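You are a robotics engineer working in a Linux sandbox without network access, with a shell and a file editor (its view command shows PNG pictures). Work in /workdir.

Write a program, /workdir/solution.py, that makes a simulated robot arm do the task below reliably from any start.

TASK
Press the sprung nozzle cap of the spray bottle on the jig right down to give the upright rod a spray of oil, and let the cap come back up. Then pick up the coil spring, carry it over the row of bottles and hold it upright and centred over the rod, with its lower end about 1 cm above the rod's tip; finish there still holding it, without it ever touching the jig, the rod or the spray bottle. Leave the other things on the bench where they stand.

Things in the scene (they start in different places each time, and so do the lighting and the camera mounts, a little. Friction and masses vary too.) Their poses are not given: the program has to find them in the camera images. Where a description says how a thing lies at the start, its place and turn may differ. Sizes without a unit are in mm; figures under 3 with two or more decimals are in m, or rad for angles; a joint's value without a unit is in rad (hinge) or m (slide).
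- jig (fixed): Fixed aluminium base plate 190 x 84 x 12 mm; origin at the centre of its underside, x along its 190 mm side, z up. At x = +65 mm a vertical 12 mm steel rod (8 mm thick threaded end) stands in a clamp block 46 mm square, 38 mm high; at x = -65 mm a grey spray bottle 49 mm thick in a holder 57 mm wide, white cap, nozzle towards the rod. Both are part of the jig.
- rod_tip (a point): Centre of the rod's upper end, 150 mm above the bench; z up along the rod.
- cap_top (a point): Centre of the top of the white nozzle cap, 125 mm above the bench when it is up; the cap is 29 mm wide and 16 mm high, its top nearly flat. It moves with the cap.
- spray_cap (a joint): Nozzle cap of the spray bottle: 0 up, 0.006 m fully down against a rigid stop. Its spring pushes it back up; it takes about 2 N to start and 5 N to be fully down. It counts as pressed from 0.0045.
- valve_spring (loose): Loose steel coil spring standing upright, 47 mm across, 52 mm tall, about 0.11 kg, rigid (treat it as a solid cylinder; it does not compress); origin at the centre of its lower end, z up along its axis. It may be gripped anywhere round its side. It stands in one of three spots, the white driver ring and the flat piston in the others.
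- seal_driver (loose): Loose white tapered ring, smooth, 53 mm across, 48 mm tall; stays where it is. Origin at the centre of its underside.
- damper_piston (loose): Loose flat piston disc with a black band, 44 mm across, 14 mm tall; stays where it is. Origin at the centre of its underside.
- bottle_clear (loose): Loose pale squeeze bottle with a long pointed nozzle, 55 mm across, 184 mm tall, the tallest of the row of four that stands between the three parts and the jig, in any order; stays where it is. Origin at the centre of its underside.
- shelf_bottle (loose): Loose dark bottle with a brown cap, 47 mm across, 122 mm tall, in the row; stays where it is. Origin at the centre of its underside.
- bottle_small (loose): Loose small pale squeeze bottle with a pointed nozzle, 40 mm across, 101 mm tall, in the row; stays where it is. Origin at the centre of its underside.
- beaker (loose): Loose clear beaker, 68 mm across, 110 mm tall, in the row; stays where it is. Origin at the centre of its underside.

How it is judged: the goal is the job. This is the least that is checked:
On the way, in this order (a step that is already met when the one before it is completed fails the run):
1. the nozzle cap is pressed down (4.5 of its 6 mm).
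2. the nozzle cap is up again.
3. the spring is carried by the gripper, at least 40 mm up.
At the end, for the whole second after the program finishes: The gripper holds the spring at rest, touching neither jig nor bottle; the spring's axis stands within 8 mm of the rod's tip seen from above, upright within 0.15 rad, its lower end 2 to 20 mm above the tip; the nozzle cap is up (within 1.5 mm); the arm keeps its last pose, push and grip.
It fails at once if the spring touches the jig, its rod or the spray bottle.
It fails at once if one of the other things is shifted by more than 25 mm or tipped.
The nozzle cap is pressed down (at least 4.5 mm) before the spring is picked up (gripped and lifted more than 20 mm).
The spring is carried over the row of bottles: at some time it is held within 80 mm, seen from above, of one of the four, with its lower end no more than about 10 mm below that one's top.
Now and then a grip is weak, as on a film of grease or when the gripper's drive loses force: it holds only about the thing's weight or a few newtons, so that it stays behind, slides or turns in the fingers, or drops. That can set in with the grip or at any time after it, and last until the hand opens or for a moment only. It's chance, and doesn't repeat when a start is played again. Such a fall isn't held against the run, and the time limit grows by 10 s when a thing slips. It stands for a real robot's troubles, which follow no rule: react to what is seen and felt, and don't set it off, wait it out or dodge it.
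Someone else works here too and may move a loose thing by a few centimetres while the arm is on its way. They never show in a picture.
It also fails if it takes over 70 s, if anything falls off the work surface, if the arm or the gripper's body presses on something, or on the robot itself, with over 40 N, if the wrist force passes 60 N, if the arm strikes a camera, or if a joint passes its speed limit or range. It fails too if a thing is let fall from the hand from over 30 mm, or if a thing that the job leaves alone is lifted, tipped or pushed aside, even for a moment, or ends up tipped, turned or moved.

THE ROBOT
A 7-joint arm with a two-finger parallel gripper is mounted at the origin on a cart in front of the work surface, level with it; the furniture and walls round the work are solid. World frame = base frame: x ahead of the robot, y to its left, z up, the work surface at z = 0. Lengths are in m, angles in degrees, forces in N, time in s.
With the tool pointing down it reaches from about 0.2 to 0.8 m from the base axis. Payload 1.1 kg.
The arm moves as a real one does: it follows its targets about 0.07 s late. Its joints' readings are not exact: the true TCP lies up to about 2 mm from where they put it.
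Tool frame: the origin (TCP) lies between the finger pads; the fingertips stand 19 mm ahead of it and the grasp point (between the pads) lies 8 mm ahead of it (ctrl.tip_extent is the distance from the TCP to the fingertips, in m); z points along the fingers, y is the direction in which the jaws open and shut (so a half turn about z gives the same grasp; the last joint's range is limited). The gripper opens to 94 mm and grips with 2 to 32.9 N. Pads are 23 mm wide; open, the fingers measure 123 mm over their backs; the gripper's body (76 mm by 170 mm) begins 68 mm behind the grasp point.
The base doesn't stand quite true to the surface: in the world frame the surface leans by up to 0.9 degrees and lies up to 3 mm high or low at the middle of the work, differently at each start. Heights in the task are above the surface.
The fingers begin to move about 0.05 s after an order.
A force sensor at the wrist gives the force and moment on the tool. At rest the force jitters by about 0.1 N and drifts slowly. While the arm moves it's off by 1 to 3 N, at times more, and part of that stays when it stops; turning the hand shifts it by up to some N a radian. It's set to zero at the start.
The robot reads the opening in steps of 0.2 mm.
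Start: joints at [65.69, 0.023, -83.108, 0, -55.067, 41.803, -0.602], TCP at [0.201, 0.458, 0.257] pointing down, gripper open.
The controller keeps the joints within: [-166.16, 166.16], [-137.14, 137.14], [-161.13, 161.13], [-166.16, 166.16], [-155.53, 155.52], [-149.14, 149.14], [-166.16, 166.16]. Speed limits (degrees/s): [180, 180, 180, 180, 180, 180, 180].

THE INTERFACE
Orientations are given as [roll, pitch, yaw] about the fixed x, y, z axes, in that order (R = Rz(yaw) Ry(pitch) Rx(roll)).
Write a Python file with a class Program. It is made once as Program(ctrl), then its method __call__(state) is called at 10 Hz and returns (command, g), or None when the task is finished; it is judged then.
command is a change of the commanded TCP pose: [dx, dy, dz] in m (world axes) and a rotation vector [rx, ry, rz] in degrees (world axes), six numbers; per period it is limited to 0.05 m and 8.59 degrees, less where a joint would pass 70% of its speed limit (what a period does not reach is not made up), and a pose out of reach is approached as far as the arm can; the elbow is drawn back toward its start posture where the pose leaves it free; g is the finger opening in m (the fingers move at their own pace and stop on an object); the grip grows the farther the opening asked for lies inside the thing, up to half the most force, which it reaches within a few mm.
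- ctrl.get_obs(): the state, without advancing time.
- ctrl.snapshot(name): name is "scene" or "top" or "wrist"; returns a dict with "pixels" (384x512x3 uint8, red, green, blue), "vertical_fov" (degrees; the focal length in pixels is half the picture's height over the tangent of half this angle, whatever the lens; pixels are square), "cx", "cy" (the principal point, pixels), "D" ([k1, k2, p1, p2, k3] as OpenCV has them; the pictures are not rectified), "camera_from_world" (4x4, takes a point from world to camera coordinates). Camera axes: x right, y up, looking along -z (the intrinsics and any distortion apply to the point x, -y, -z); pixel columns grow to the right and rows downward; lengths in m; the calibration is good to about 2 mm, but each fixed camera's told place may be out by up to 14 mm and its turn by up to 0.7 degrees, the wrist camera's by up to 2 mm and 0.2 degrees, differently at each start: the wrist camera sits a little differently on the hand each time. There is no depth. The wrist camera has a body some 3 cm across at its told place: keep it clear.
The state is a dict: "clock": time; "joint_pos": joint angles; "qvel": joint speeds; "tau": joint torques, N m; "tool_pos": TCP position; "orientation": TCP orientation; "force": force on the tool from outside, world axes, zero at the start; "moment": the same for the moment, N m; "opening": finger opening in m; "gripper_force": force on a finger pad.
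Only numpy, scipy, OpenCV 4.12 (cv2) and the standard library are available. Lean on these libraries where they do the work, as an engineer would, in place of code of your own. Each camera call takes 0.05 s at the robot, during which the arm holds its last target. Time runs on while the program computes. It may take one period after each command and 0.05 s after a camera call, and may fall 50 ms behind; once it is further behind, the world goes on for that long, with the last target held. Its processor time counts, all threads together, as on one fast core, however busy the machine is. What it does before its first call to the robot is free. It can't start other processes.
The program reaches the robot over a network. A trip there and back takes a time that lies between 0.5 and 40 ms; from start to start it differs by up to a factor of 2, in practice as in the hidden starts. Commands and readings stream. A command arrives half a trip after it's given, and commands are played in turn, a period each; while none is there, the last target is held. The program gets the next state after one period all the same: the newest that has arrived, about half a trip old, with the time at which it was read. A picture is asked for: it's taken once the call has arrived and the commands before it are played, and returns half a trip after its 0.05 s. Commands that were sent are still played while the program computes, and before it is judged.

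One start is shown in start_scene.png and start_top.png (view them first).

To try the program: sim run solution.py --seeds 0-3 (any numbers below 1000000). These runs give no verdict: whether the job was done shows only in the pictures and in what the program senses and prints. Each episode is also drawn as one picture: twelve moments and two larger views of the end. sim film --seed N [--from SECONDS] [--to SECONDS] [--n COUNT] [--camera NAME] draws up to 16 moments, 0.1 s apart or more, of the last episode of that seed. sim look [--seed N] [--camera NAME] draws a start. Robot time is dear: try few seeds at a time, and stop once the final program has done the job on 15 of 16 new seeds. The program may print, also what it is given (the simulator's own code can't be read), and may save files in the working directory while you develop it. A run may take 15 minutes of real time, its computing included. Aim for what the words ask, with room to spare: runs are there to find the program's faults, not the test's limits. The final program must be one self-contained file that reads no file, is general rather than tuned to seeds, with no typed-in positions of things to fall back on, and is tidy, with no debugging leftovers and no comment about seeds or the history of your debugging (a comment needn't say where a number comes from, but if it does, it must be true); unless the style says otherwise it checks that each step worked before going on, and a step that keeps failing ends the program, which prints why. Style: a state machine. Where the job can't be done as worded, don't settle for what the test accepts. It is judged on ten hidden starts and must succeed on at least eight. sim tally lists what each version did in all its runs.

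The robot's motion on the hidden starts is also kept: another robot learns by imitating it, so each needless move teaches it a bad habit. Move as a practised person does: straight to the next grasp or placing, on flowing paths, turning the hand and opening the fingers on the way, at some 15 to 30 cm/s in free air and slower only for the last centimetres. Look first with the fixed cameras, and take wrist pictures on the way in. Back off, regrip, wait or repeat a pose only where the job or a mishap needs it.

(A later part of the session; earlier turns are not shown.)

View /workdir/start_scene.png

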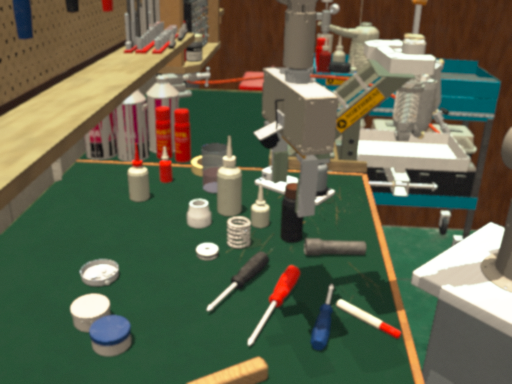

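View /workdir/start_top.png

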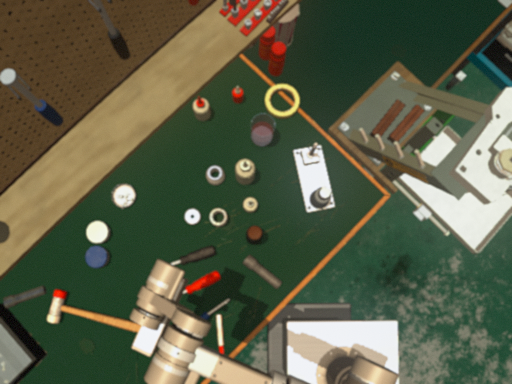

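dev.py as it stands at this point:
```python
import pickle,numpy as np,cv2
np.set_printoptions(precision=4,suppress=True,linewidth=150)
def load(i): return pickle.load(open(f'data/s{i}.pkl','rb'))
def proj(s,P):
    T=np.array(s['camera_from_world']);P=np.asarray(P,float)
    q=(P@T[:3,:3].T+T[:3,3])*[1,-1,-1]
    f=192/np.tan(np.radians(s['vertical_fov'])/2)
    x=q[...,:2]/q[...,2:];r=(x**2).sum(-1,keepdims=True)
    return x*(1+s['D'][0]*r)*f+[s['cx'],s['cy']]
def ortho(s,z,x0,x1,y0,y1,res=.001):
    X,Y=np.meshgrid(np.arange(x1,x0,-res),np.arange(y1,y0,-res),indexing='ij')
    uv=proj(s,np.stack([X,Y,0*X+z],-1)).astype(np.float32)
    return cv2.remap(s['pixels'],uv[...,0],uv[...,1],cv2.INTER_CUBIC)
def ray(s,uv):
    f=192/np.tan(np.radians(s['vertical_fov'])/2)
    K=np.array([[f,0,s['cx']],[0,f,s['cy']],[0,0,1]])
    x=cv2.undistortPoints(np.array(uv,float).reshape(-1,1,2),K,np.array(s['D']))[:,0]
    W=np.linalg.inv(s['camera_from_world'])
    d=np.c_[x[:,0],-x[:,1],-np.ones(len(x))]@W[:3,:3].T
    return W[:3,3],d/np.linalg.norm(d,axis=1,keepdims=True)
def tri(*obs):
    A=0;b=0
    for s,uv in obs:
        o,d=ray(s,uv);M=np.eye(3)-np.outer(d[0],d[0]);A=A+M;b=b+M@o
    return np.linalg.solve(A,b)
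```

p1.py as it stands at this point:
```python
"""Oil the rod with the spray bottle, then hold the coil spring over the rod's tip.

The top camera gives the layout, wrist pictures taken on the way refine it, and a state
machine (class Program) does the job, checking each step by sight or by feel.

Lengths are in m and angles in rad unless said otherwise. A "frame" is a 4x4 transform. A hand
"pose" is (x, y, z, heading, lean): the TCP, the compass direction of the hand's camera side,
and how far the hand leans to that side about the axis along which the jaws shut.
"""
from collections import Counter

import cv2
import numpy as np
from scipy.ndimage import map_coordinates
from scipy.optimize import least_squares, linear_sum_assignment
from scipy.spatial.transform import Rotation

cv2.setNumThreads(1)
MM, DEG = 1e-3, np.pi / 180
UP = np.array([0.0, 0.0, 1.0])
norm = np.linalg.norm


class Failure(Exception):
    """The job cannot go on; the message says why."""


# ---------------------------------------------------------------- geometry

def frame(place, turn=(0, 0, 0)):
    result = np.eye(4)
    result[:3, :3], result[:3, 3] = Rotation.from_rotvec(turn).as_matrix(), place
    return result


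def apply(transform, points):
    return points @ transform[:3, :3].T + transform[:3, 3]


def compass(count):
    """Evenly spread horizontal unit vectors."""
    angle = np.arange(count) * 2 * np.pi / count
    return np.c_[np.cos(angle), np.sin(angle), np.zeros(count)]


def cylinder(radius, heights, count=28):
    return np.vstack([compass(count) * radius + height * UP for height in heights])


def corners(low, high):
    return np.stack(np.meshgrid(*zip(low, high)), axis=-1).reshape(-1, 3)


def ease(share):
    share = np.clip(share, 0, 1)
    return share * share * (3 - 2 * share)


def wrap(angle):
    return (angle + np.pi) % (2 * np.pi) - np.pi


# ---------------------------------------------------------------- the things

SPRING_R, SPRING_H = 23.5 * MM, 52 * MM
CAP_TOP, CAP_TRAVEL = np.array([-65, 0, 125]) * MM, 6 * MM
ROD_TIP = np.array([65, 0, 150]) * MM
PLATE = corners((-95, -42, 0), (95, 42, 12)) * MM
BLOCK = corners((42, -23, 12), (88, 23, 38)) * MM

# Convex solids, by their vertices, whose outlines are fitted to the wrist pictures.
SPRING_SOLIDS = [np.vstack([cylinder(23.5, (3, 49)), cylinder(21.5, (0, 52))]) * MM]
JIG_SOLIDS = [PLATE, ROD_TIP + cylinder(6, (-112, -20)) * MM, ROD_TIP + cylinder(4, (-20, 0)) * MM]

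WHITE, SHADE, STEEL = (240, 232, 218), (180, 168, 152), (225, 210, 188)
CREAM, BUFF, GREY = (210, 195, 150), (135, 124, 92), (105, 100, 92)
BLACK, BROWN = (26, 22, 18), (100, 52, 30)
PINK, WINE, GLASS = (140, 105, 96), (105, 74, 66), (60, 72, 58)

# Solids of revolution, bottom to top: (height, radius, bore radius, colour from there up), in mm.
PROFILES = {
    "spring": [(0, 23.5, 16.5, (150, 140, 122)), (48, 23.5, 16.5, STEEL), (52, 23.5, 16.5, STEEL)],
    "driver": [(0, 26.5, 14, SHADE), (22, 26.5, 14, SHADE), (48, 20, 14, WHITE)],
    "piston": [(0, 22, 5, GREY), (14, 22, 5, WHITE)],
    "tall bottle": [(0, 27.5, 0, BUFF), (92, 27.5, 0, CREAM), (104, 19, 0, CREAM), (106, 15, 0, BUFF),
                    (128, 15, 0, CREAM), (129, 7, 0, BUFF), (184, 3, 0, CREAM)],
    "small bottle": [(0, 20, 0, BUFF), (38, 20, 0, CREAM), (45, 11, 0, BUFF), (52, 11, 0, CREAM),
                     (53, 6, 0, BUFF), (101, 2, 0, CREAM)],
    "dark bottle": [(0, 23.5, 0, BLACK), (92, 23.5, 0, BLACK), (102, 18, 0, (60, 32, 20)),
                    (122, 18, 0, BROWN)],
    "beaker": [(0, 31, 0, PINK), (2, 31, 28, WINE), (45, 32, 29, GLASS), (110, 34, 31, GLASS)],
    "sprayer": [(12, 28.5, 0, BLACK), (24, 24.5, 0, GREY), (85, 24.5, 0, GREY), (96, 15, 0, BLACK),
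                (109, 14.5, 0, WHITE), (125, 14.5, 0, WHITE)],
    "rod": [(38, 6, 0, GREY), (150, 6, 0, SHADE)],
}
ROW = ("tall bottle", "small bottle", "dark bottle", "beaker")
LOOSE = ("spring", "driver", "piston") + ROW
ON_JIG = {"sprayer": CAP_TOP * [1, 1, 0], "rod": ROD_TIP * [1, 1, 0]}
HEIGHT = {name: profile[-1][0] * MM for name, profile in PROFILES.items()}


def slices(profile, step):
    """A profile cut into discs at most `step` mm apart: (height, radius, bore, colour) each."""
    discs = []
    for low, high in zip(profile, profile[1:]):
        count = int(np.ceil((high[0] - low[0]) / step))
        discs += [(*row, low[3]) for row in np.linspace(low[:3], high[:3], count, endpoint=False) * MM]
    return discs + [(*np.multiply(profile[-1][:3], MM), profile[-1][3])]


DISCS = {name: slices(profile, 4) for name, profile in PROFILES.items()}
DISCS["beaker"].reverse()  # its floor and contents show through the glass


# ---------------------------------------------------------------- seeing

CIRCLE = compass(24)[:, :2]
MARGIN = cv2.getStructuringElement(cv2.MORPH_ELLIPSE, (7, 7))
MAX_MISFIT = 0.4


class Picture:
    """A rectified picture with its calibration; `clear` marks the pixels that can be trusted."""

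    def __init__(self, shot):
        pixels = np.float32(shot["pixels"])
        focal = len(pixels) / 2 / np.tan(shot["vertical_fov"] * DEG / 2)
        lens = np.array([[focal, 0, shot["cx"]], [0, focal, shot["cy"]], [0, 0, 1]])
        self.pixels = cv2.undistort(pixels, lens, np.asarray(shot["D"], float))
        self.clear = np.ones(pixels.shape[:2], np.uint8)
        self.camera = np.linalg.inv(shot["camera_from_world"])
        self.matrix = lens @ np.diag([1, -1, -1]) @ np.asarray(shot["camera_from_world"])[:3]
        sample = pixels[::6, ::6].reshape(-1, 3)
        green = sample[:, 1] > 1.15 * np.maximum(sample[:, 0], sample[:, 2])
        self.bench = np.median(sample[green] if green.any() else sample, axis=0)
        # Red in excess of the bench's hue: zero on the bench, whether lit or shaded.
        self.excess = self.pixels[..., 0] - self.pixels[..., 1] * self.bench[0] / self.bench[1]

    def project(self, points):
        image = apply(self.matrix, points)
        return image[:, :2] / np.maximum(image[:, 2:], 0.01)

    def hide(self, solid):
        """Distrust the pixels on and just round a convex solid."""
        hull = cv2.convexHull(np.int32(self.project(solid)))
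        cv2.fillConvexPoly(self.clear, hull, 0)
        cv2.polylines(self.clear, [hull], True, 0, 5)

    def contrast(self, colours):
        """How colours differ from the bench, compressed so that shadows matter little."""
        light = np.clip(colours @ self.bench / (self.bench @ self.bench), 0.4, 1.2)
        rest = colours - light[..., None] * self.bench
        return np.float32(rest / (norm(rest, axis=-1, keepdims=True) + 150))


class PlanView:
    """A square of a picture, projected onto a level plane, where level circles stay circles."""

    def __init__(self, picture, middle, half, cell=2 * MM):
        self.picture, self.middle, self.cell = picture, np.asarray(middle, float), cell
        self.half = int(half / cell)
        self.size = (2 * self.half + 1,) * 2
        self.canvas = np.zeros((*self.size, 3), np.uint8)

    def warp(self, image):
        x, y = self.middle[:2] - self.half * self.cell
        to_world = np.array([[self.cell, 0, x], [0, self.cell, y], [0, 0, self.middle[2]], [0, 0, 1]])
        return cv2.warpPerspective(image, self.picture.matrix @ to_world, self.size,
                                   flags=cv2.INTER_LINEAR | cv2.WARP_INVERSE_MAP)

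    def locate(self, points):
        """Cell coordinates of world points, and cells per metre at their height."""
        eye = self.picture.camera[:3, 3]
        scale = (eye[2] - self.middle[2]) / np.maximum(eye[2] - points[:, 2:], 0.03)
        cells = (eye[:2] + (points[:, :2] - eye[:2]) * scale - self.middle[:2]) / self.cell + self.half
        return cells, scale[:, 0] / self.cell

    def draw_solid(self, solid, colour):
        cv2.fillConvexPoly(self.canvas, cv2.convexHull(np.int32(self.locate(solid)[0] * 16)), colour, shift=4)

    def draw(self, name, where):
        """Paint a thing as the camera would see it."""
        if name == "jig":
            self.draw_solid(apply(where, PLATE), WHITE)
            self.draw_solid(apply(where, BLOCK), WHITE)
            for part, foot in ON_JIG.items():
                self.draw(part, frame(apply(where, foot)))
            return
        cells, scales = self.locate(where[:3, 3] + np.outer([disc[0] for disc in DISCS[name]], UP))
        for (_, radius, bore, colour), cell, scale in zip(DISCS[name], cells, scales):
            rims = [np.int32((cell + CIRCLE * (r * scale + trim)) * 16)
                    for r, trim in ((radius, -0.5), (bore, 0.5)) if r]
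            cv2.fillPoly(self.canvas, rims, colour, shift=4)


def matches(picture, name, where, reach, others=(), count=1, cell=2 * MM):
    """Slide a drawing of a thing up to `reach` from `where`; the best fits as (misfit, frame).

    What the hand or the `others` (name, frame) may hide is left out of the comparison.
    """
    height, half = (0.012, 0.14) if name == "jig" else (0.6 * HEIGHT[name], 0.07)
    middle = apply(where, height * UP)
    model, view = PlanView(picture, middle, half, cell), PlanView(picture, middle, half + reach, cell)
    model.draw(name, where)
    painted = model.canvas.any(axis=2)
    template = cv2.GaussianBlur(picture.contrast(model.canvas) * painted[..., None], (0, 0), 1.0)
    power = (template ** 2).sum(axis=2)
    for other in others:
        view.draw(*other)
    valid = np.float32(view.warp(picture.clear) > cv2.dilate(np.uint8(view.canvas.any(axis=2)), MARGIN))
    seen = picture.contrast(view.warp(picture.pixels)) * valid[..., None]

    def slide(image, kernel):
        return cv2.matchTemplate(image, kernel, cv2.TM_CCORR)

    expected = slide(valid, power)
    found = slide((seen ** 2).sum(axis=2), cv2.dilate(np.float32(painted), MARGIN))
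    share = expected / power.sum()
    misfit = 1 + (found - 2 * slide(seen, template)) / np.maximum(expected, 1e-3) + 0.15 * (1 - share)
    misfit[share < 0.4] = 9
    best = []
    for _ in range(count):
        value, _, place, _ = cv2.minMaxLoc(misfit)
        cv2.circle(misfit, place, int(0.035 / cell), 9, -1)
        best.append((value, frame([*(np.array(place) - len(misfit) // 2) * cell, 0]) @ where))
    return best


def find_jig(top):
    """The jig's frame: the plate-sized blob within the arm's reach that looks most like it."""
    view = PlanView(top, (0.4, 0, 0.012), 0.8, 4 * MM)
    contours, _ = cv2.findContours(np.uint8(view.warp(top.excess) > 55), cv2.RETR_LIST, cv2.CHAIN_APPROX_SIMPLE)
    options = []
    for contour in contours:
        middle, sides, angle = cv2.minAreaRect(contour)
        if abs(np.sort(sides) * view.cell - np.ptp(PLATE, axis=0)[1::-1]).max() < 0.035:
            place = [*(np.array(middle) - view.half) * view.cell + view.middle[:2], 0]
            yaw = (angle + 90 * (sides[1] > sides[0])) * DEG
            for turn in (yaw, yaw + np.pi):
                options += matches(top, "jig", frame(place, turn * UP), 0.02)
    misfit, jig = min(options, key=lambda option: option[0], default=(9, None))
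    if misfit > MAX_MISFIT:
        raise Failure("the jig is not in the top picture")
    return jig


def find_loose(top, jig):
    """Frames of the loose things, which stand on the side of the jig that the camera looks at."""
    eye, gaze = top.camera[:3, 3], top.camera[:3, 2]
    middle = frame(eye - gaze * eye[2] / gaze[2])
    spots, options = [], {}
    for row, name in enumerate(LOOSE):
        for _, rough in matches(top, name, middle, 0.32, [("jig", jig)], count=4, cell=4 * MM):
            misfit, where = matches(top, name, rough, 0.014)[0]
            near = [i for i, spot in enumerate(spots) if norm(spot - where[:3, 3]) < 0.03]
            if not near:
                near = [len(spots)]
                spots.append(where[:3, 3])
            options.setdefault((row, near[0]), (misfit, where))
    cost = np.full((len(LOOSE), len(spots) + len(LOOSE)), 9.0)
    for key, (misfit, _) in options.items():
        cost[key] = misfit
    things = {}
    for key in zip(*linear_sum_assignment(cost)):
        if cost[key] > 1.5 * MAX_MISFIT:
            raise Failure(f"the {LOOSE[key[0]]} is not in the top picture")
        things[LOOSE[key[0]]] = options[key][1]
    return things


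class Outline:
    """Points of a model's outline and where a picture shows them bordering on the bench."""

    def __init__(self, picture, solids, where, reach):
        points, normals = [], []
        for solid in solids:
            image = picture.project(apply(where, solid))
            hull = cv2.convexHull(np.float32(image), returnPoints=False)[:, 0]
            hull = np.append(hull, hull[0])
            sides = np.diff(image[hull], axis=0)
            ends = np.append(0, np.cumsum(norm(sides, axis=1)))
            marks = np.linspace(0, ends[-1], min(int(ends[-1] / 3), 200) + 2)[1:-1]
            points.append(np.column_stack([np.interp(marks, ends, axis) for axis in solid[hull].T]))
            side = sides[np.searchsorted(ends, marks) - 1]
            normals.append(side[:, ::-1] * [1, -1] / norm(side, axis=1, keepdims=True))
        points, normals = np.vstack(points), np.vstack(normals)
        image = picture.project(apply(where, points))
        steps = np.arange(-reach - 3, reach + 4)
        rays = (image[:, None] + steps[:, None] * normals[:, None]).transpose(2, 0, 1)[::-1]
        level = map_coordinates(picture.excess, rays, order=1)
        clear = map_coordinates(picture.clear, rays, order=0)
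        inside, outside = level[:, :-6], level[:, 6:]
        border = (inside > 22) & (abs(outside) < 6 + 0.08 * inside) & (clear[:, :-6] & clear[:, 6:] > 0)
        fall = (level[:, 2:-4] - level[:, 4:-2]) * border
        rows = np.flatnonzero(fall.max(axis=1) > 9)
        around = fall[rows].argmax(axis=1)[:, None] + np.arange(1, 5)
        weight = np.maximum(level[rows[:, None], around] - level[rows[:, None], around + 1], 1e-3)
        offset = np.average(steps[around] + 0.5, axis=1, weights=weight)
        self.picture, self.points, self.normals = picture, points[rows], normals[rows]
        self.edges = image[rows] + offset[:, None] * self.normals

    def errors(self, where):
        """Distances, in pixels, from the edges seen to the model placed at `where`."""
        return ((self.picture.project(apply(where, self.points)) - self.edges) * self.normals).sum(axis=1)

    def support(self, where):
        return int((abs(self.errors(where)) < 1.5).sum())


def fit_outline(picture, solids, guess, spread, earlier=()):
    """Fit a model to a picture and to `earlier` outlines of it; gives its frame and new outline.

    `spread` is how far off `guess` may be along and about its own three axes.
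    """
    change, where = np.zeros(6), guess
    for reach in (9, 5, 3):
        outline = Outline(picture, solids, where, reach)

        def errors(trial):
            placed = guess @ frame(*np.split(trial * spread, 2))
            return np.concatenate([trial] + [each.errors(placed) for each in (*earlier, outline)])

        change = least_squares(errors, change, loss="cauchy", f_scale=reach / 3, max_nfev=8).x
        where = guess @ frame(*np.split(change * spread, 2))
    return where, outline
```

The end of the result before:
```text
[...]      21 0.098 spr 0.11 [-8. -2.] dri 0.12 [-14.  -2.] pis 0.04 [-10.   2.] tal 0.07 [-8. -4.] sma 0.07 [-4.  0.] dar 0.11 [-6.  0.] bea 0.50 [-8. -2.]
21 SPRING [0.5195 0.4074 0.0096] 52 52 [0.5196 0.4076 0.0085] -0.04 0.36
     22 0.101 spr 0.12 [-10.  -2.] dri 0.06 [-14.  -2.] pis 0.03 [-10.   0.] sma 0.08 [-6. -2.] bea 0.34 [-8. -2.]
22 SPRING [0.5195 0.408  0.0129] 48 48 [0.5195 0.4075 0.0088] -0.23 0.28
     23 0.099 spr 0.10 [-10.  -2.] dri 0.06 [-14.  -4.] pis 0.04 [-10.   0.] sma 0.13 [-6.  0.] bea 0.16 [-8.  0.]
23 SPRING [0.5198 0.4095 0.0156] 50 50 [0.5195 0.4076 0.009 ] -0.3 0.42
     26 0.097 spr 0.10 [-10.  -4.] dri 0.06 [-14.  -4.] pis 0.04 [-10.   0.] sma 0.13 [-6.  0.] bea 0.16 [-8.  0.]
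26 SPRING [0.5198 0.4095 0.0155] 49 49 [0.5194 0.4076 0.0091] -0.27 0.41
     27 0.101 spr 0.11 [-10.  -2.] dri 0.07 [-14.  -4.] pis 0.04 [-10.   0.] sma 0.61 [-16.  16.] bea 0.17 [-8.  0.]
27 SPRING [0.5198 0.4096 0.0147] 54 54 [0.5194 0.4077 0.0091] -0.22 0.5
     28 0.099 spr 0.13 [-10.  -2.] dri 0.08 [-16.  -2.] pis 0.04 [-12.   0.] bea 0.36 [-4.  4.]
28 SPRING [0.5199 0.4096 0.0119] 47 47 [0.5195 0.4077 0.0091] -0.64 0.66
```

```bash
cd /workdir; cat > t.py <<'E'
from dev import load,pickle
from p1 import *
L,S=pickle.load(open('data/fly0.pkl','rb'))
def go(ks,sol,p0,mk,x0):
    E=[]
    for k in ks:
        p=Picture(L[k]);p.clear[214:]=0
        w,o=fit_outline(p,sol,frame(p0),np.array([5*MM,5*MM,5*MM,0,0,0]));E.append(o)
    def err(x): return np.concatenate([((o.picture.project(mk(o.points,x)+x[:3]*MM+p0)-o.edges)*o.normals).sum(1) for o in E])
    r=least_squares(err,x0,loss='cauchy',f_scale=.7);print(p0+r.x[:3]*MM,r.x[3:],r.fun.std());return E,r.x[:3]*MM+p0
rad=lambda P:P*[1,1,0]/norm(P[:,:2],axis=1,keepdims=True)*MM
go([0,2,3,21,22,23,28],[cylinder(22,(0,14))*MM],np.array([.476,.478,.005]),lambda P,x:P+rad(P)*x[3],np.zeros(4))
go([3,4,5,20,21,22,23,27,28],SPRING_SOLIDS,np.array([.5195,.4077,.007]),lambda P,x:P+rad(P)*x[3],np.zeros(4))
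E,p=go([3,4,5,20,21,22,23,27,28],SPRING_SOLIDS,np.array([.5195,.4077,.007]),lambda P,x:P+rad(P)*x[3]+np.sign(P[:,2:]-.026)*UP*MM*x[4],np.zeros(5))
ims=[]
for o in E[:8]:
    c=o.picture.project(p[None]+.026*UP)[0].astype(int);im=cv2.getRectSubPix(np.uint8(o.picture.pixels),(81,81),tuple(map(float,c)));im=cv2.resize(im,None,fx=6,fy=6,interpolation=cv2.INTER_CUBIC)
    for e in o.edges: cv2.circle(im,tuple(((e-c+40.5)*6).astype(int)),2,(255,0,0),-1)
    for e in o.picture.project(o.points+p): cv2.circle(im,tuple(((e-c+40.5)*6).astype(int)),2,(0,255,255),-1)
    ims.append(im[...,::-1])
cv2.imwrite('a.png',np.vstack([np.hstack(ims[:4]),np.hstack(ims[4:])]))
E
python3 t.py
```

View /workdir/a.png

```text
[0.4751 0.4775 0.0078] [-0.3557] 0.5933346081999259
[0.5195 0.4077 0.0069] [0.596] 0.4988756729031451
[0.5195 0.4077 0.006 ] [0.3881 2.27  ] 0.43207817747290445
```

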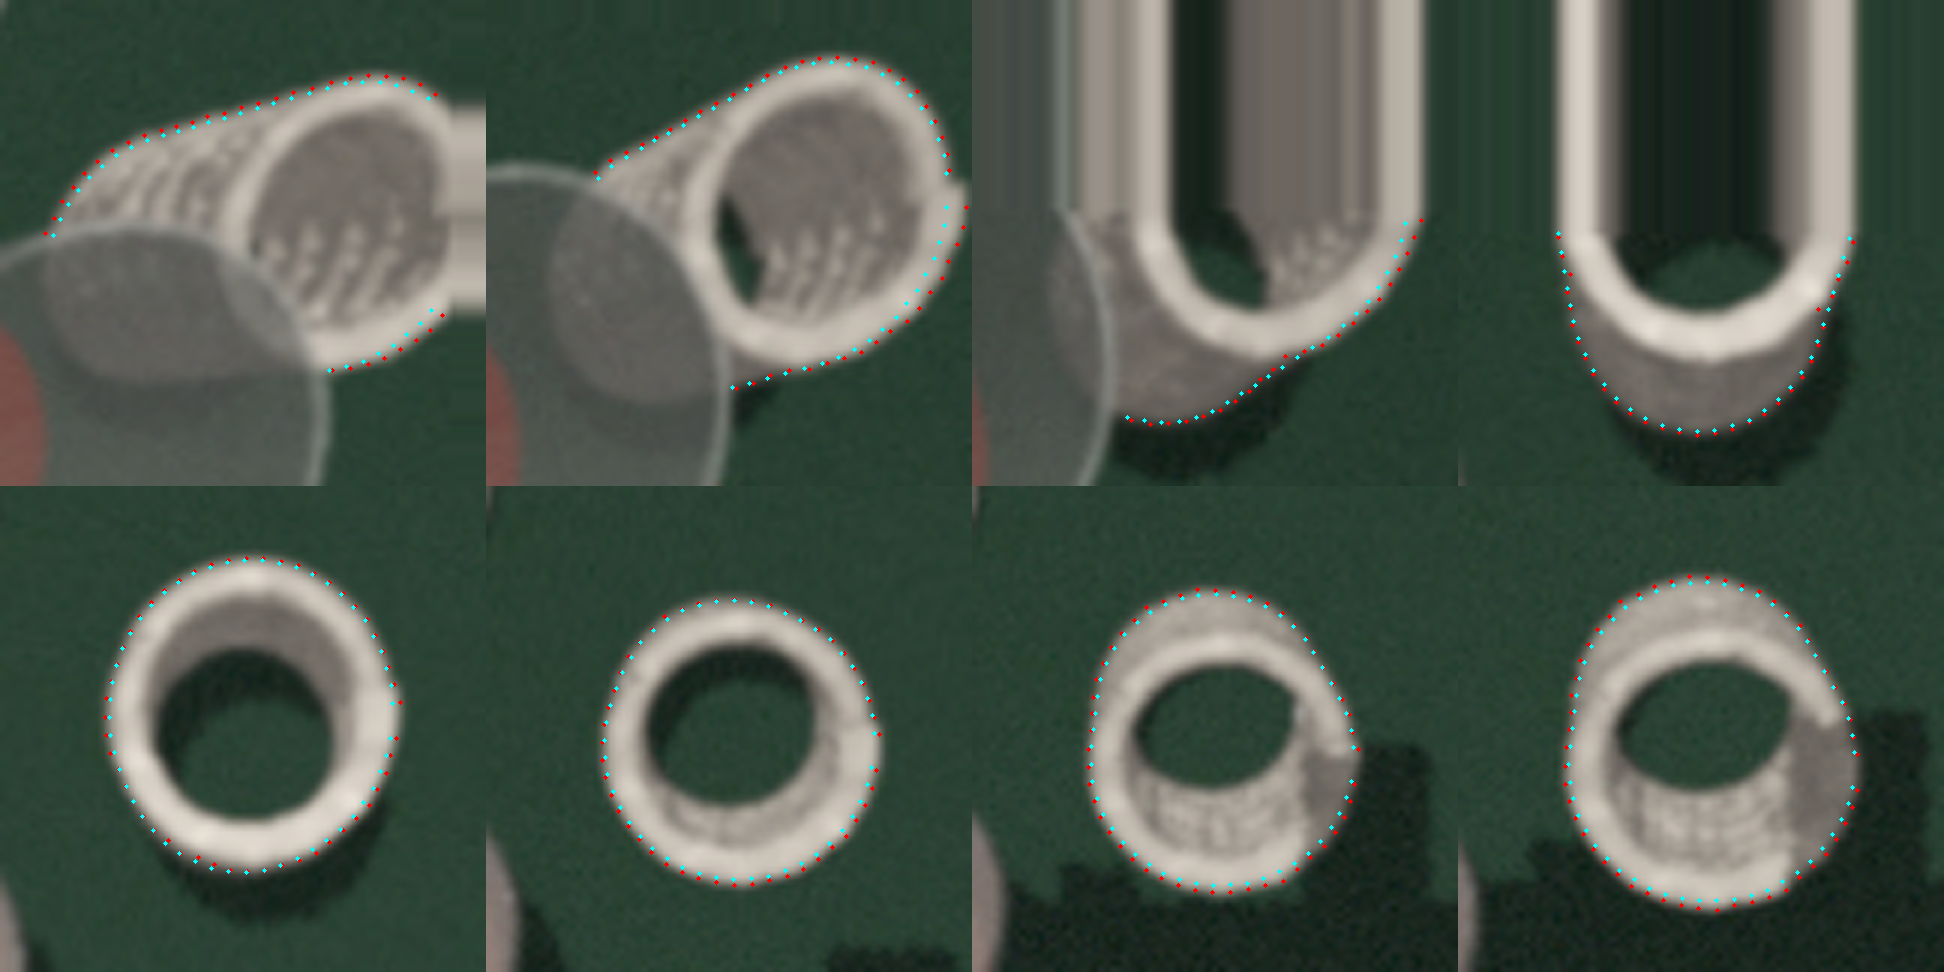

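```bash
cd /workdir; python3 - <<'E'
s=open('p1.py').read()
s=s.replace("Rotation.from_rotvec(turn).as_matrix(), place","cv2.Rodrigues(np.float64(turn))[0], place")
s=s.replace("[np.vstack([cylinder(23.5, (3, 49)), cylinder(21.5, (0, 52))]) * MM]","[cylinder(23.8, (0, 52)) * MM]")
s=s.replace('''show through the glass
''','''show through the glass

# Points on each thing's surface, for clearances and for telling what it may hide.
SKIN = {name: np.vstack([cylinder(radius, [height], 14 if radius > 0.01 else 4)
                         for height, radius, *_ in slices(profile, 35)])
        for name, profile in PROFILES.items()}
SKIN["jig"] = np.vstack([PLATE * [length, 1, 1] for length in (0.2, 0.6, 1)] + [BLOCK]
                        + [SKIN[part] + foot for part, foot in ON_JIG.items()])
''')
s=s.replace('''    for other in others:
        view.draw(*other)
''','''    for other, place in others:
        view.draw_solid(apply(place, SKIN[other]), WHITE)
''')
s=s.replace('''    def hide(self''','''    def shows(self, points):
        """The share of the points that falls on trusted pixels."""
        return map_coordinates(self.clear, self.project(points).T[::-1], order=0).mean()

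    def hide(self''')
s=s.replace("which stand on the side of the jig that the camera looks at","sought round the middle of the top picture")
open('p1.py','w').write(s)
E
cat > p2.py <<'E'


# ---------------------------------------------------------------- the hand and its paths

PERIOD = 0.1
SPEED, ACCELERATION, BRAKING, TURN_RATE = 0.27, 0.8, 0.45, 75 * DEG
FINGERTIP, GRASP_POINT = 19 * MM, 8 * MM
GRIP_HEIGHT = 30 * MM
OPEN, SQUEEZE, SHUT = 72 * MM, 36 * MM, 0.0
CLEARANCE = 22 * MM

# The shelf over the back of the bench is part of the cell: points along its front edge.
SHELF = np.array([[out + along, out - along, height * np.sqrt(2)]
                  for out in (0.78, 0.82) for height in (0.295, 0.325)
                  for along in np.arange(-0.24, 0.5, 0.03)]) / np.sqrt(2)

# Boxes (low corner, high corner) in the tool frame, in mm.
HAND = [((-38, -85, -165), (38, 85, -60)),      # body
        ((-64, -20, -120), (0, 20, -62)),       # bracket
        ((-93, 0, -153), (-38, 36, -117)),      # camera
        ((-42, -42, -400), (42, 42, -165))]     # wrist
BRACKET_FACE = np.array([[-61, 17, -88], [-61, -12, -89], [-25, 17, -110], [-25, -12, -110]]) * MM
BODY_FACE = corners((-30, -120, -120), (0, 120, -72)) * MM


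def finger_boxes(opening):
    inner = opening / 2 / MM
    return [box for low in (inner, -inner - 15) for box in (
        ((-12, low, -70), (12, low + 15, 19)), ((-12, low - 30, -75), (12, low + 45, -62)))]


def hand_turns(poses):
    poses = np.atleast_2d(poses)
    return Rotation.from_euler("ZY", np.c_[poses[:, 3], np.pi + poses[:, 4]])


def hand_frame(pose):
    return frame(pose[:3], hand_turns(pose).as_rotvec()[0])


def hand_poses(point, ahead, headings, leans):
    """All poses that put the point `ahead` of the TCP at `point`."""
    angles = np.stack(np.meshgrid(headings, leans), axis=-1).reshape(-1, 2)
    return backed_off(np.c_[np.tile(point, (len(angles), 1)), angles], ahead)


def backed_off(poses, distance):
    """Poses drawn back along the fingers."""
    return poses - np.pad(hand_turns(poses).apply(UP), ((0, 0), (0, 2))).reshape(np.shape(poses)) * distance


class Space:
    """Tells how far the hand, with what it holds, stays from the things and the shelf."""

    def __init__(self, things, opening, held=None):
        self.points = np.float32(np.vstack([SHELF] + [apply(where, SKIN[name]) for name, where in things]))
        boxes = np.array(HAND + finger_boxes(opening)[::2]) * MM
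        if held is not None:
            load = apply(held, SKIN["spring"])
            boxes = np.append(boxes, [[load.min(axis=0), load.max(axis=0)]], axis=0)
        self.boxes = np.float32(boxes)

    def clearance(self, poses):
        """The distance at each pose, up to 4 cm."""
        offsets = self.points - np.float32(poses[:, None, :3])
        local = offsets @ np.float32(hand_turns(poses).as_matrix())
        near = (abs(local[..., 0] + 0.03) < 0.11) & (abs(local[..., 1]) < 0.125) & (local[..., 2] < 0.11)
        local = np.ascontiguousarray(local[near].T)
        gaps = [((local - np.clip(local, low[:, None], high[:, None])) ** 2).sum(axis=0) for low, high in self.boxes]
        squares = np.full(near.shape, 0.04 ** 2)
        squares[near] = np.min(gaps, axis=0)
        return np.sqrt(squares.min(axis=1, initial=0.04 ** 2))

    def access(self, poses):
        """The least clearance on the straight way in to each pose."""
        return np.min([self.clearance(backed_off(poses, back)) for back in (0, 0.05, 0.1, 0.15)], axis=0)


def rounded(points, radius, straight):
    """A line through the points with its corners rounded, sampled about every 5 mm.

    The first and last `straight` of it are left straight.
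    """
    points = np.array(points)
    points = points[np.append(True, norm(np.diff(points, axis=0), axis=1) > 1e-6)]
    legs = np.diff(points, axis=0)
    lengths = norm(legs, axis=1)
    room = lengths / 2
    room[[0, -1]] = np.maximum(lengths[[0, -1]] - straight, 0)
    cuts = legs * (np.minimum(room, radius) / lengths)[:, None]
    t = np.linspace(0, 1, 16)[:, None]
    bends = [corner - (1 - t) ** 2 * before + t ** 2 * after
             for corner, before, after in zip(points[1:-1], cuts, cuts[1:])]
    line = np.vstack([points[0], *bends, points[-1]])
    run = distances(line)
    return resample(line, run, np.linspace(0, run[-1], max(int(run[-1] / 0.005), 8)))


def distances(line):
    return np.append(0, np.cumsum(norm(np.diff(line[:, :3], axis=0), axis=1)))


def resample(rows, marks, wanted):
    return np.column_stack([np.interp(wanted, marks, column) for column in rows.T])


def timed(path, speed=0.0):
    """One pose per period along a path, starting at `speed` and ending at rest."""
    legs = np.diff(path, axis=0)
    steps = np.maximum(norm(legs[:, :3], axis=1), 1e-6)
    bending = norm(np.diff(legs[:, :3] / steps[:, None], axis=0), axis=1) / steps[1:]
    turning = norm(legs[1:, 3:], axis=1) / steps[1:]
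    speeds = np.r_[speed, np.minimum(np.sqrt(1.5 * ACCELERATION / (bending + 1e-6)),
                                     TURN_RATE / (turning + 1e-6)).clip(max=SPEED), 0]
    for i, step in enumerate(steps):
        speeds[i + 1] = min(speeds[i + 1], np.sqrt(speeds[i] ** 2 + 2 * ACCELERATION * step))
    for i, step in reversed(list(enumerate(steps))):
        speeds[i] = min(speeds[i], np.sqrt(speeds[i + 1] ** 2 + 2 * BRAKING * step))
    times = np.append(0, np.cumsum(2 * steps / (speeds[1:] + speeds[:-1])))
    return resample(path, times, np.linspace(0, times[-1], int(np.ceil(times[-1] / PERIOD)) + 1)[1:])


def straight_route(start, goal):
    return timed(np.linspace(start, goal, 12))


def arched_route(space, start, goal, drop, via=(), velocity=np.zeros(3), accept=lambda path: True):
    """The lowest clear arch to `goal`, entering it along the fingers from at least `drop` back.

    The hand turns on the way. `via` are (x, y) points to bend the arch towards.
    """
    lead = start + np.append(velocity * 0.2, [0, 0])
    tight = 0.85 * space.access(np.array([start, goal]))
    best, best_spare, best_gap = None, -np.inf, 0
    for height in goal[2] + drop + np.arange(0, 0.16, 0.02):
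        rise = max(height - lead[2], 0)
        ends = [backed_off(pose, up / np.cos(pose[4]))[:3] for pose, up in ((lead, rise), (goal, height - goal[2]))]
        for radius in (0.12, 0.05):
            line = rounded([start[:3], lead[:3], ends[0], *[(*xy, height) for xy in via], ends[1], goal[:3]],
                           radius, np.array([0 if velocity.any() else 0.2 * rise, 0.45 * drop]))
            run = distances(line)
            share = ease((run - 0.3 * rise) / max(run[-1] - 0.3 * rise - 0.5 * (height - goal[2]), MM))
            path = np.c_[line, start[3:] + np.outer(share, goal[3:] - start[3:])]
            gap = space.clearance(path[::3])
            needed = np.min([np.full(len(gap), CLEARANCE)] + [
                least + 0.3 * norm(np.cross(line[::3] - pose[:3], hand_frame(pose)[:3, 2]), axis=1)
                for least, pose in zip(tight, (start, goal))], axis=0)
            spare = (gap - needed).min() - (0 if accept(path) else 1)
            if spare >= 0:
                return timed(path, norm(velocity))
            if spare > best_spare + MM:
                best, best_spare, best_gap = path, spare, gap[gap < needed].min(initial=1)
    if best_gap < 4 * MM or not accept(best):
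        raise Failure("there is no clear way for the hand")
    return timed(best, norm(velocity))


def choose_grasp(space, spring, pose, rod_tip):
    """The grasp with room round it that needs the least turning and leaning from `pose`."""
    bearings = np.arctan2([spring[1, 3], rod_tip[1]], [spring[0, 3], rod_tip[0]])
    headings = pose[3] + np.arange(-300, 301, 10) * DEG
    headings = headings[abs(headings[:, None] - bearings).max(axis=1) < 150 * DEG]  # last joint's range
    poses = hand_poses(apply(spring, GRIP_HEIGHT * UP), GRASP_POINT, headings,
                       np.array([0, -8, 8, -16, 16, -24, -32]) * DEG)
    effort = 3 * MM * abs(poses[:, 3] - pose[3]) + 18 * MM * abs(poses[:, 4])
    best, best_score, best_room = None, -np.inf, 0
    for batch in np.array_split(np.argsort(effort), 12):
        if CLEARANCE - effort[batch[0]] <= best_score:
            break
        room = np.minimum(space.access(poses[batch]), CLEARANCE)
        score = room - 2 * np.maximum(10 * MM - room, 0) - effort[batch]
        if score.max() > best_score:
            best, best_score, best_room = poses[batch[score.argmax()]], score.max(), room[score.argmax()]
    if best_room < 3 * MM:
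        raise Failure("there is no room for the hand round the spring")
    return best
E
cat > p3.py <<'E'


# ---------------------------------------------------------------- the job

HOVER = 10.5 * MM
TRIES = 4


class Program:
    """Each state is a generator that yields one command per period and returns the next state."""

    def __init__(self, ctrl):
        self.ctrl = ctrl
        self.state = None
        self.pose = self.velocity = self.route = self.opening = self.mount = None
        self.things, self.outlines = {}, {"jig": [], "spring": []}
        self.held = None
        self.machine = self.run()

    def __call__(self, state):
        self.state = state
        return next(self.machine, None)

    def run(self):
        state, visits = self.survey, Counter()
        try:
            while state:
                visits[state] += 1
                if visits[state] > TRIES:
                    raise Failure(f"no success in {TRIES} tries")
                state = yield from state()
        except Failure as failure:
            print(f"Stopped in state '{state.__name__}': {failure}.")

    def step(self, pose):
        """The command that moves the target to `pose`."""
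        turn = (hand_turns(pose) * hand_turns(self.pose).inv()).as_rotvec(degrees=True)[0]
        shift = pose[:3] - self.pose[:3]
        self.pose, self.velocity = pose, shift / PERIOD
        return np.r_[shift, turn], self.opening

    def advance(self):
        pose, self.route = self.route[0], self.route[1:]
        return self.step(pose)

    def hold(self, periods):
        for _ in range(periods):
            yield self.step(self.pose)

    def to_go(self):
        return distances(np.vstack([self.pose, self.route]))[-1]

    def retarget(self, goal):
        """Bend the rest of the route smoothly so that it ends at `goal`."""
        count = len(self.route)
        self.route = self.route + np.outer(ease(np.arange(1, count + 1) / min(count, 5)), goal - self.route[-1])

    def measured_frame(self):
        turn = Rotation.from_euler("xyz", self.state["orientation"], degrees=True)
        return frame(self.state["tool_pos"], turn.as_rotvec())

    def others(self, name):
        return [item for item in self.things.items() if item[0] != name]

    def wrist_picture(self):
        picture = Picture(self.ctrl.snapshot("wrist"))
        if self.mount is None:
            self.mount = np.linalg.inv(picture.camera) @ self.measured_frame()
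        fingers = [corners(*box) * MM for box in finger_boxes(self.state["opening"])]
        for solid in (BRACKET_FACE, BODY_FACE, *fingers):
            picture.hide(apply(picture.camera @ self.mount, solid))
        return picture

    def see_jig(self, picture):
        jig, earlier = self.things["jig"], self.outlines["jig"]
        if not earlier:
            misfit, jig = matches(picture, "jig", jig, 0.045, cell=3 * MM)[0]
            if misfit > MAX_MISFIT:
                return False
        spread = np.array([5 * MM, 5 * MM, 4 * MM, 0.3 * DEG, 0.3 * DEG, 2 * DEG])
        jig, outline = fit_outline(picture, JIG_SOLIDS, jig, spread, earlier)
        if outline.support(jig) < 40:
            return False
        earlier.append(outline)
        shift = frame(jig[:3, 3] - self.things["jig"][:3, 3])
        self.things = {**{name: shift @ where for name, where in self.things.items()}, "jig": jig}
        return True

    def track(self, picture, name):
        if picture.shows(apply(self.things[name], SKIN[name])) < 0.6:
            return None
        misfit, where = matches(picture, name, self.things[name], 0.06, self.others(name), cell=2.5 * MM)[0]
        return where if misfit < 0.22 else None

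    def see_neighbours(self, picture):
        for name in LOOSE[1:]:
            where = self.track(picture, name)
            if where is not None:
                self.things[name] = where

    def see_spring(self, picture):
        spring, earlier = self.track(picture, "spring"), self.outlines["spring"]
        if spring is None:
            return False
        if norm(spring[:2, 3] - self.things["spring"][:2, 3]) > 5 * MM:
            earlier = []
        spring, outline = fit_outline(picture, SPRING_SOLIDS, spring, np.array([5, 5, 1.5, 0, 0, 0]) * MM, earlier)
        if outline.support(spring) < 20:
            return False
        self.things["spring"], self.outlines["spring"] = spring, earlier + [outline]
        return True

    def survey(self):
        top = Picture(self.ctrl.snapshot("top"))
        self.wrist_picture()
        jig = find_jig(top)
        self.things = {**find_loose(top, jig), "jig": jig}
        tool = self.measured_frame()
        self.pose = np.r_[tool[:3, 3], np.arctan2(-tool[1, 0], -tool[0, 0]), 0]
        self.opening = SHUT
        yield from ()
        return self.go_to_cap

    def go_to_cap(self):
        def above_cap():
            return np.r_[apply(self.things["jig"], CAP_TOP) + (FINGERTIP + 4 * MM) * UP, heading, 0]

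        jig = self.things["jig"]
        yaw = np.arctan2(jig[1, 0], jig[0, 0])
        aside = wrap(self.pose[3] - yaw)
        heading = self.pose[3] - aside + np.copysign(np.clip(abs(aside), 45 * DEG, 70 * DEG), aside)
        self.route = arched_route(Space(self.things.items(), SHUT), self.pose, above_cap(), 0.09)
        looks = [0.2, 0.12, 0.06]
        while len(self.route):
            if looks and self.to_go() < looks[0]:
                looks.pop(0)
                if self.see_jig(self.wrist_picture()):
                    self.retarget(above_cap())
            yield self.advance()
        if not self.outlines["jig"]:
            raise Failure("the wrist camera does not find the jig")
        return self.press

    def press(self):
        yield from self.hold(2)
        rest = self.state["force"][2]
        for _ in range(40):
            if self.state["force"][2] - rest > 11:
                break
            yield self.step(self.pose - [0, 0, 0.6 * MM, 0, 0])
        yield from self.hold(3)
        for _ in range(8):
            yield self.step(self.pose + [0, 0, 2 * MM, 0, 0])
        return self.go_to_spring

    def plan_grasp(self):
        space = Space(self.others("spring"), OPEN)
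        grasp = choose_grasp(space, self.things["spring"], self.pose, apply(self.things["jig"], ROD_TIP))
        self.route = arched_route(space, self.pose, grasp, 0.1, velocity=self.velocity)

    def go_to_spring(self):
        self.plan_grasp()
        looks = [0.36, 0.25, 0.15, 0.08, 0.04]
        for tick in range(200):
            if not len(self.route):
                break
            if tick == 3:
                self.opening = OPEN
            if looks and self.to_go() < looks[0]:
                looks.pop(0)
                picture, before = self.wrist_picture(), self.things["spring"][:3, 3]
                if self.see_spring(picture):
                    self.retarget(self.route[-1] + np.r_[self.things["spring"][:3, 3] - before, 0, 0])
                yield self.advance()
                self.see_neighbours(picture)
            yield self.advance()
        return self.grip

    def grip(self):
        self.opening = SQUEEZE
        yield from self.hold(5)
        self.wrist_picture()
        self.held = np.linalg.inv(self.measured_frame()) @ self.things["spring"]
        self.held[1, 3] = 0
        goal = self.pose.copy()
        goal[:3] = apply(self.things["jig"], ROD_TIP) + HOVER * UP - hand_frame(goal)[:3, :3] @ self.held[:3, 3]
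        self.route = arched_route(Space(self.others("spring"), 0.047, self.held), self.pose, goal, 0.035)
        k = 0
        while len(self.route):
            k += 1
            if k % 4 == 0:
                self.wrist_picture()
            yield self.advance()
        yield from self.hold(10)
        self.wrist_picture()
E
cat > logwrap.py <<'E'


import pickle as _pk, hashlib as _h, time as _t
_P = Program
class _C:
    def __init__(s, c, o): s.c, s.o, s.tip_extent = c, o, c.tip_extent
    def get_obs(s): return s.c.get_obs()
    def snapshot(s, n):
        a = s.c.snapshot(n); o = s.o
        o.shots.append({**a, 'name': n, 'state': o.state, 'things': dict(o.things), 'held': None if o.held is None else o.held.copy(), 'phase': o.phase()}); return a
class Program(_P):
    def __init__(s, c):
        s.shots, s.log = [], []; _P.__init__(s, _C(c, s))
    def phase(s):
        f = s.machine.gi_frame
        st = f.f_locals.get('state') if f else None
        return st.__name__ if st else 'end'
    def __call__(s, st):
        t = _t.process_time()
        try: r = _P.__call__(s, st)
        except Exception:
            import traceback; print(traceback.format_exc()); r = None
        s.log.append(dict(st, phase=s.phase(), pose=s.pose, g=s.opening, cpu=_t.process_time() - t))
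        if r is None:
            for n in ('scene', 'top'): s.ctrl.snapshot(n)
            h = _h.md5(s.shots[0]['camera_from_world'].tobytes()).hexdigest()[:6]
            _pk.dump((s.shots, s.log, s.mount), open(f'/workdir/data/run_{h}.pkl', 'wb')); print('ID', h)
        return r
E
cat > go.sh <<'E'
cat p1.py p2.py p3.py > solution.py; cat solution.py logwrap.py > logged.py
sim run ${2:-logged.py} --seeds $1 > out.txt; awk '/^seed .*: /{s=$2;gsub(":","",s)} /^ *ID /{system("mv data/run_"$2".pkl data/r"s".pkl")}' out.txt; grep -vE "^ *ID |printed:|drawn" out.txt | sed 's/(forces smoothed.*limit)//'
E
cat > show.py <<'E'
from dev import *
import sys
L,S,M=pickle.load(open(f'data/r{sys.argv[1]}.pkl','rb'))
t0=float(sys.argv[2]) if len(sys.argv)>2 else 0
t1=float(sys.argv[3]) if len(sys.argv)>3 else 99
for s in S:
  if t0<=s['clock']<=t1: print('%.2f %-12s'%(s['clock'],s['phase']),(s['tool_pos']*1e3).round(1),'cz %.1f'%(s['pose'][2]*1e3),np.degrees(s['pose'][3:]).round(),s['force'].round(1),'o%.1f f%.1f cpu%.0f'%(s['opening']*1e3,s['gripper_force'],s['cpu']*1e3))
ims=[cv2.putText(a['pixels'][...,::-1].copy(),'%.1f %s'%(a['state']['clock'],a['phase']),(5,375),0,.6,(0,255,255)) for a in L if t0<=a['state']['clock']<=t1];ims+=[0*ims[0]]*(-len(ims)%4)
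cv2.imwrite('a.png',np.vstack([np.hstack(ims[i:i+4]) for i in range(0,len(ims),4)]))
E
cat p1.py p2.py p3.py > solution.py
cat > t.py <<'E'
from dev import load
from solution import *
import time
print(hand_turns([0,0,0,66.3*DEG,0]).as_euler('xyz',degrees=True), backed_off(np.array([0,0,0,0,.2]),1))
for i in range(16):
    top=Picture(load(i)['top']);j=find_jig(top);T=find_loose(top,j);T['jig']=j;sp=T.pop('spring')
    p=np.r_[apply(j,CAP_TOP)+.023*UP,60*DEG,0];S=Space(T.items(),OPEN)
    try:
        t=time.time();g=choose_grasp(S,sp,p,apply(j,ROD_TIP));t1=time.time();r=arched_route(S,p,g,.1);t2=time.time()
        print(i,(g[3:]/DEG).round(),'room %.0f'%(S.access(g[None])[0]*1e3),len(r),'H %.3f gap %.0f'%(r[:,2].max(),S.clearance(r[4:]).min()*1e3),'t %.3f %.3f'%(t1-t,t2-t1),end=' | ')
        held=np.linalg.inv(hand_frame(g))@sp;S=Space(T.items(),.047,held);e=g.copy();e[:3]+=apply(j,ROD_TIP)+.0105*UP-sp[:3,3]
        r=arched_route(S,g,e,.035);print(len(r),'H %.3f gap %.0f'%(r[:,2].max(),S.clearance(r[:-3]).min()*1e3),'%.3f'%(time.time()-t2))
    except Failure as f: print(i,f)
E
OMP_NUM_THREADS=1 python3 t.py
```

```text
[[-180.     0.  -113.7]] [0.1987 0.     0.9801 0.     0.2   ]
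0 [20.  0.] room 9 22 H 0.238 gap 9 t 0.022 0.011 | 22 H 0.234 gap 12 0.004
1 [130.   0.] room 17 19 H 0.158 gap 17 t 0.012 0.004 | 19 H 0.233 gap 17 0.004
2 [150.   8.] room 21 22 H 0.158 gap 22 t 0.014 0.005 | 23 H 0.233 gap 21 0.005
3 [100.  -8.] room 22 23 H 0.158 gap 22 t 0.009 0.009 | 25 H 0.233 gap 19 0.008
4 [80.  0.] room 27 23 H 0.178 gap 27 t 0.002 0.011 | 27 H 0.234 gap 25 0.007
5 [50. -8.] room 24 23 H 0.238 gap 24 t 0.004 0.019 | 23 H 0.233 gap 24 0.005
6 [10.  0.] room 7 15 H 0.158 gap 7 t 0.046 0.006 | 18 H 0.233 gap 8 0.007
7 [80.  8.] room 23 23 H 0.238 gap 25 t 0.006 0.016 | 25 H 0.253 gap 22 0.011
8 [60. -8.] room 25 23 H 0.178 gap 31 t 0.003 0.009 | 24 H 0.233 gap 25 0.005
9 [70.  0.] room 22 24 H 0.238 gap 24 t 0.004 0.020 | 23 H 0.254 gap 23 0.010
10 [ 0. -8.] room 23 18 H 0.178 gap 23 t 0.013 0.010 | 24 H 0.253 gap 25 0.011
11 [50.  0.] room 20 24 H 0.238 gap 20 t 0.004 0.020 | 25 H 0.234 gap 22 0.007
12 [60.  0.] room 24 14 H 0.178 gap 24 t 0.002 0.004 | 19 H 0.233 gap 26 0.004
13 [ 90. -24.] room 22 19 H 0.177 gap 22 t 0.022 0.010 | 23 H 0.233 gap 17 0.007
14 [60.  0.] room 33 21 H 0.178 gap 33 t 0.004 0.010 | 26 H 0.254 gap 30 0.011
15 [60.  0.] room 36 23 H 0.178 gap 36 t 0.004 0.011 | 29 H 0.234 gap 26 0.007
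```

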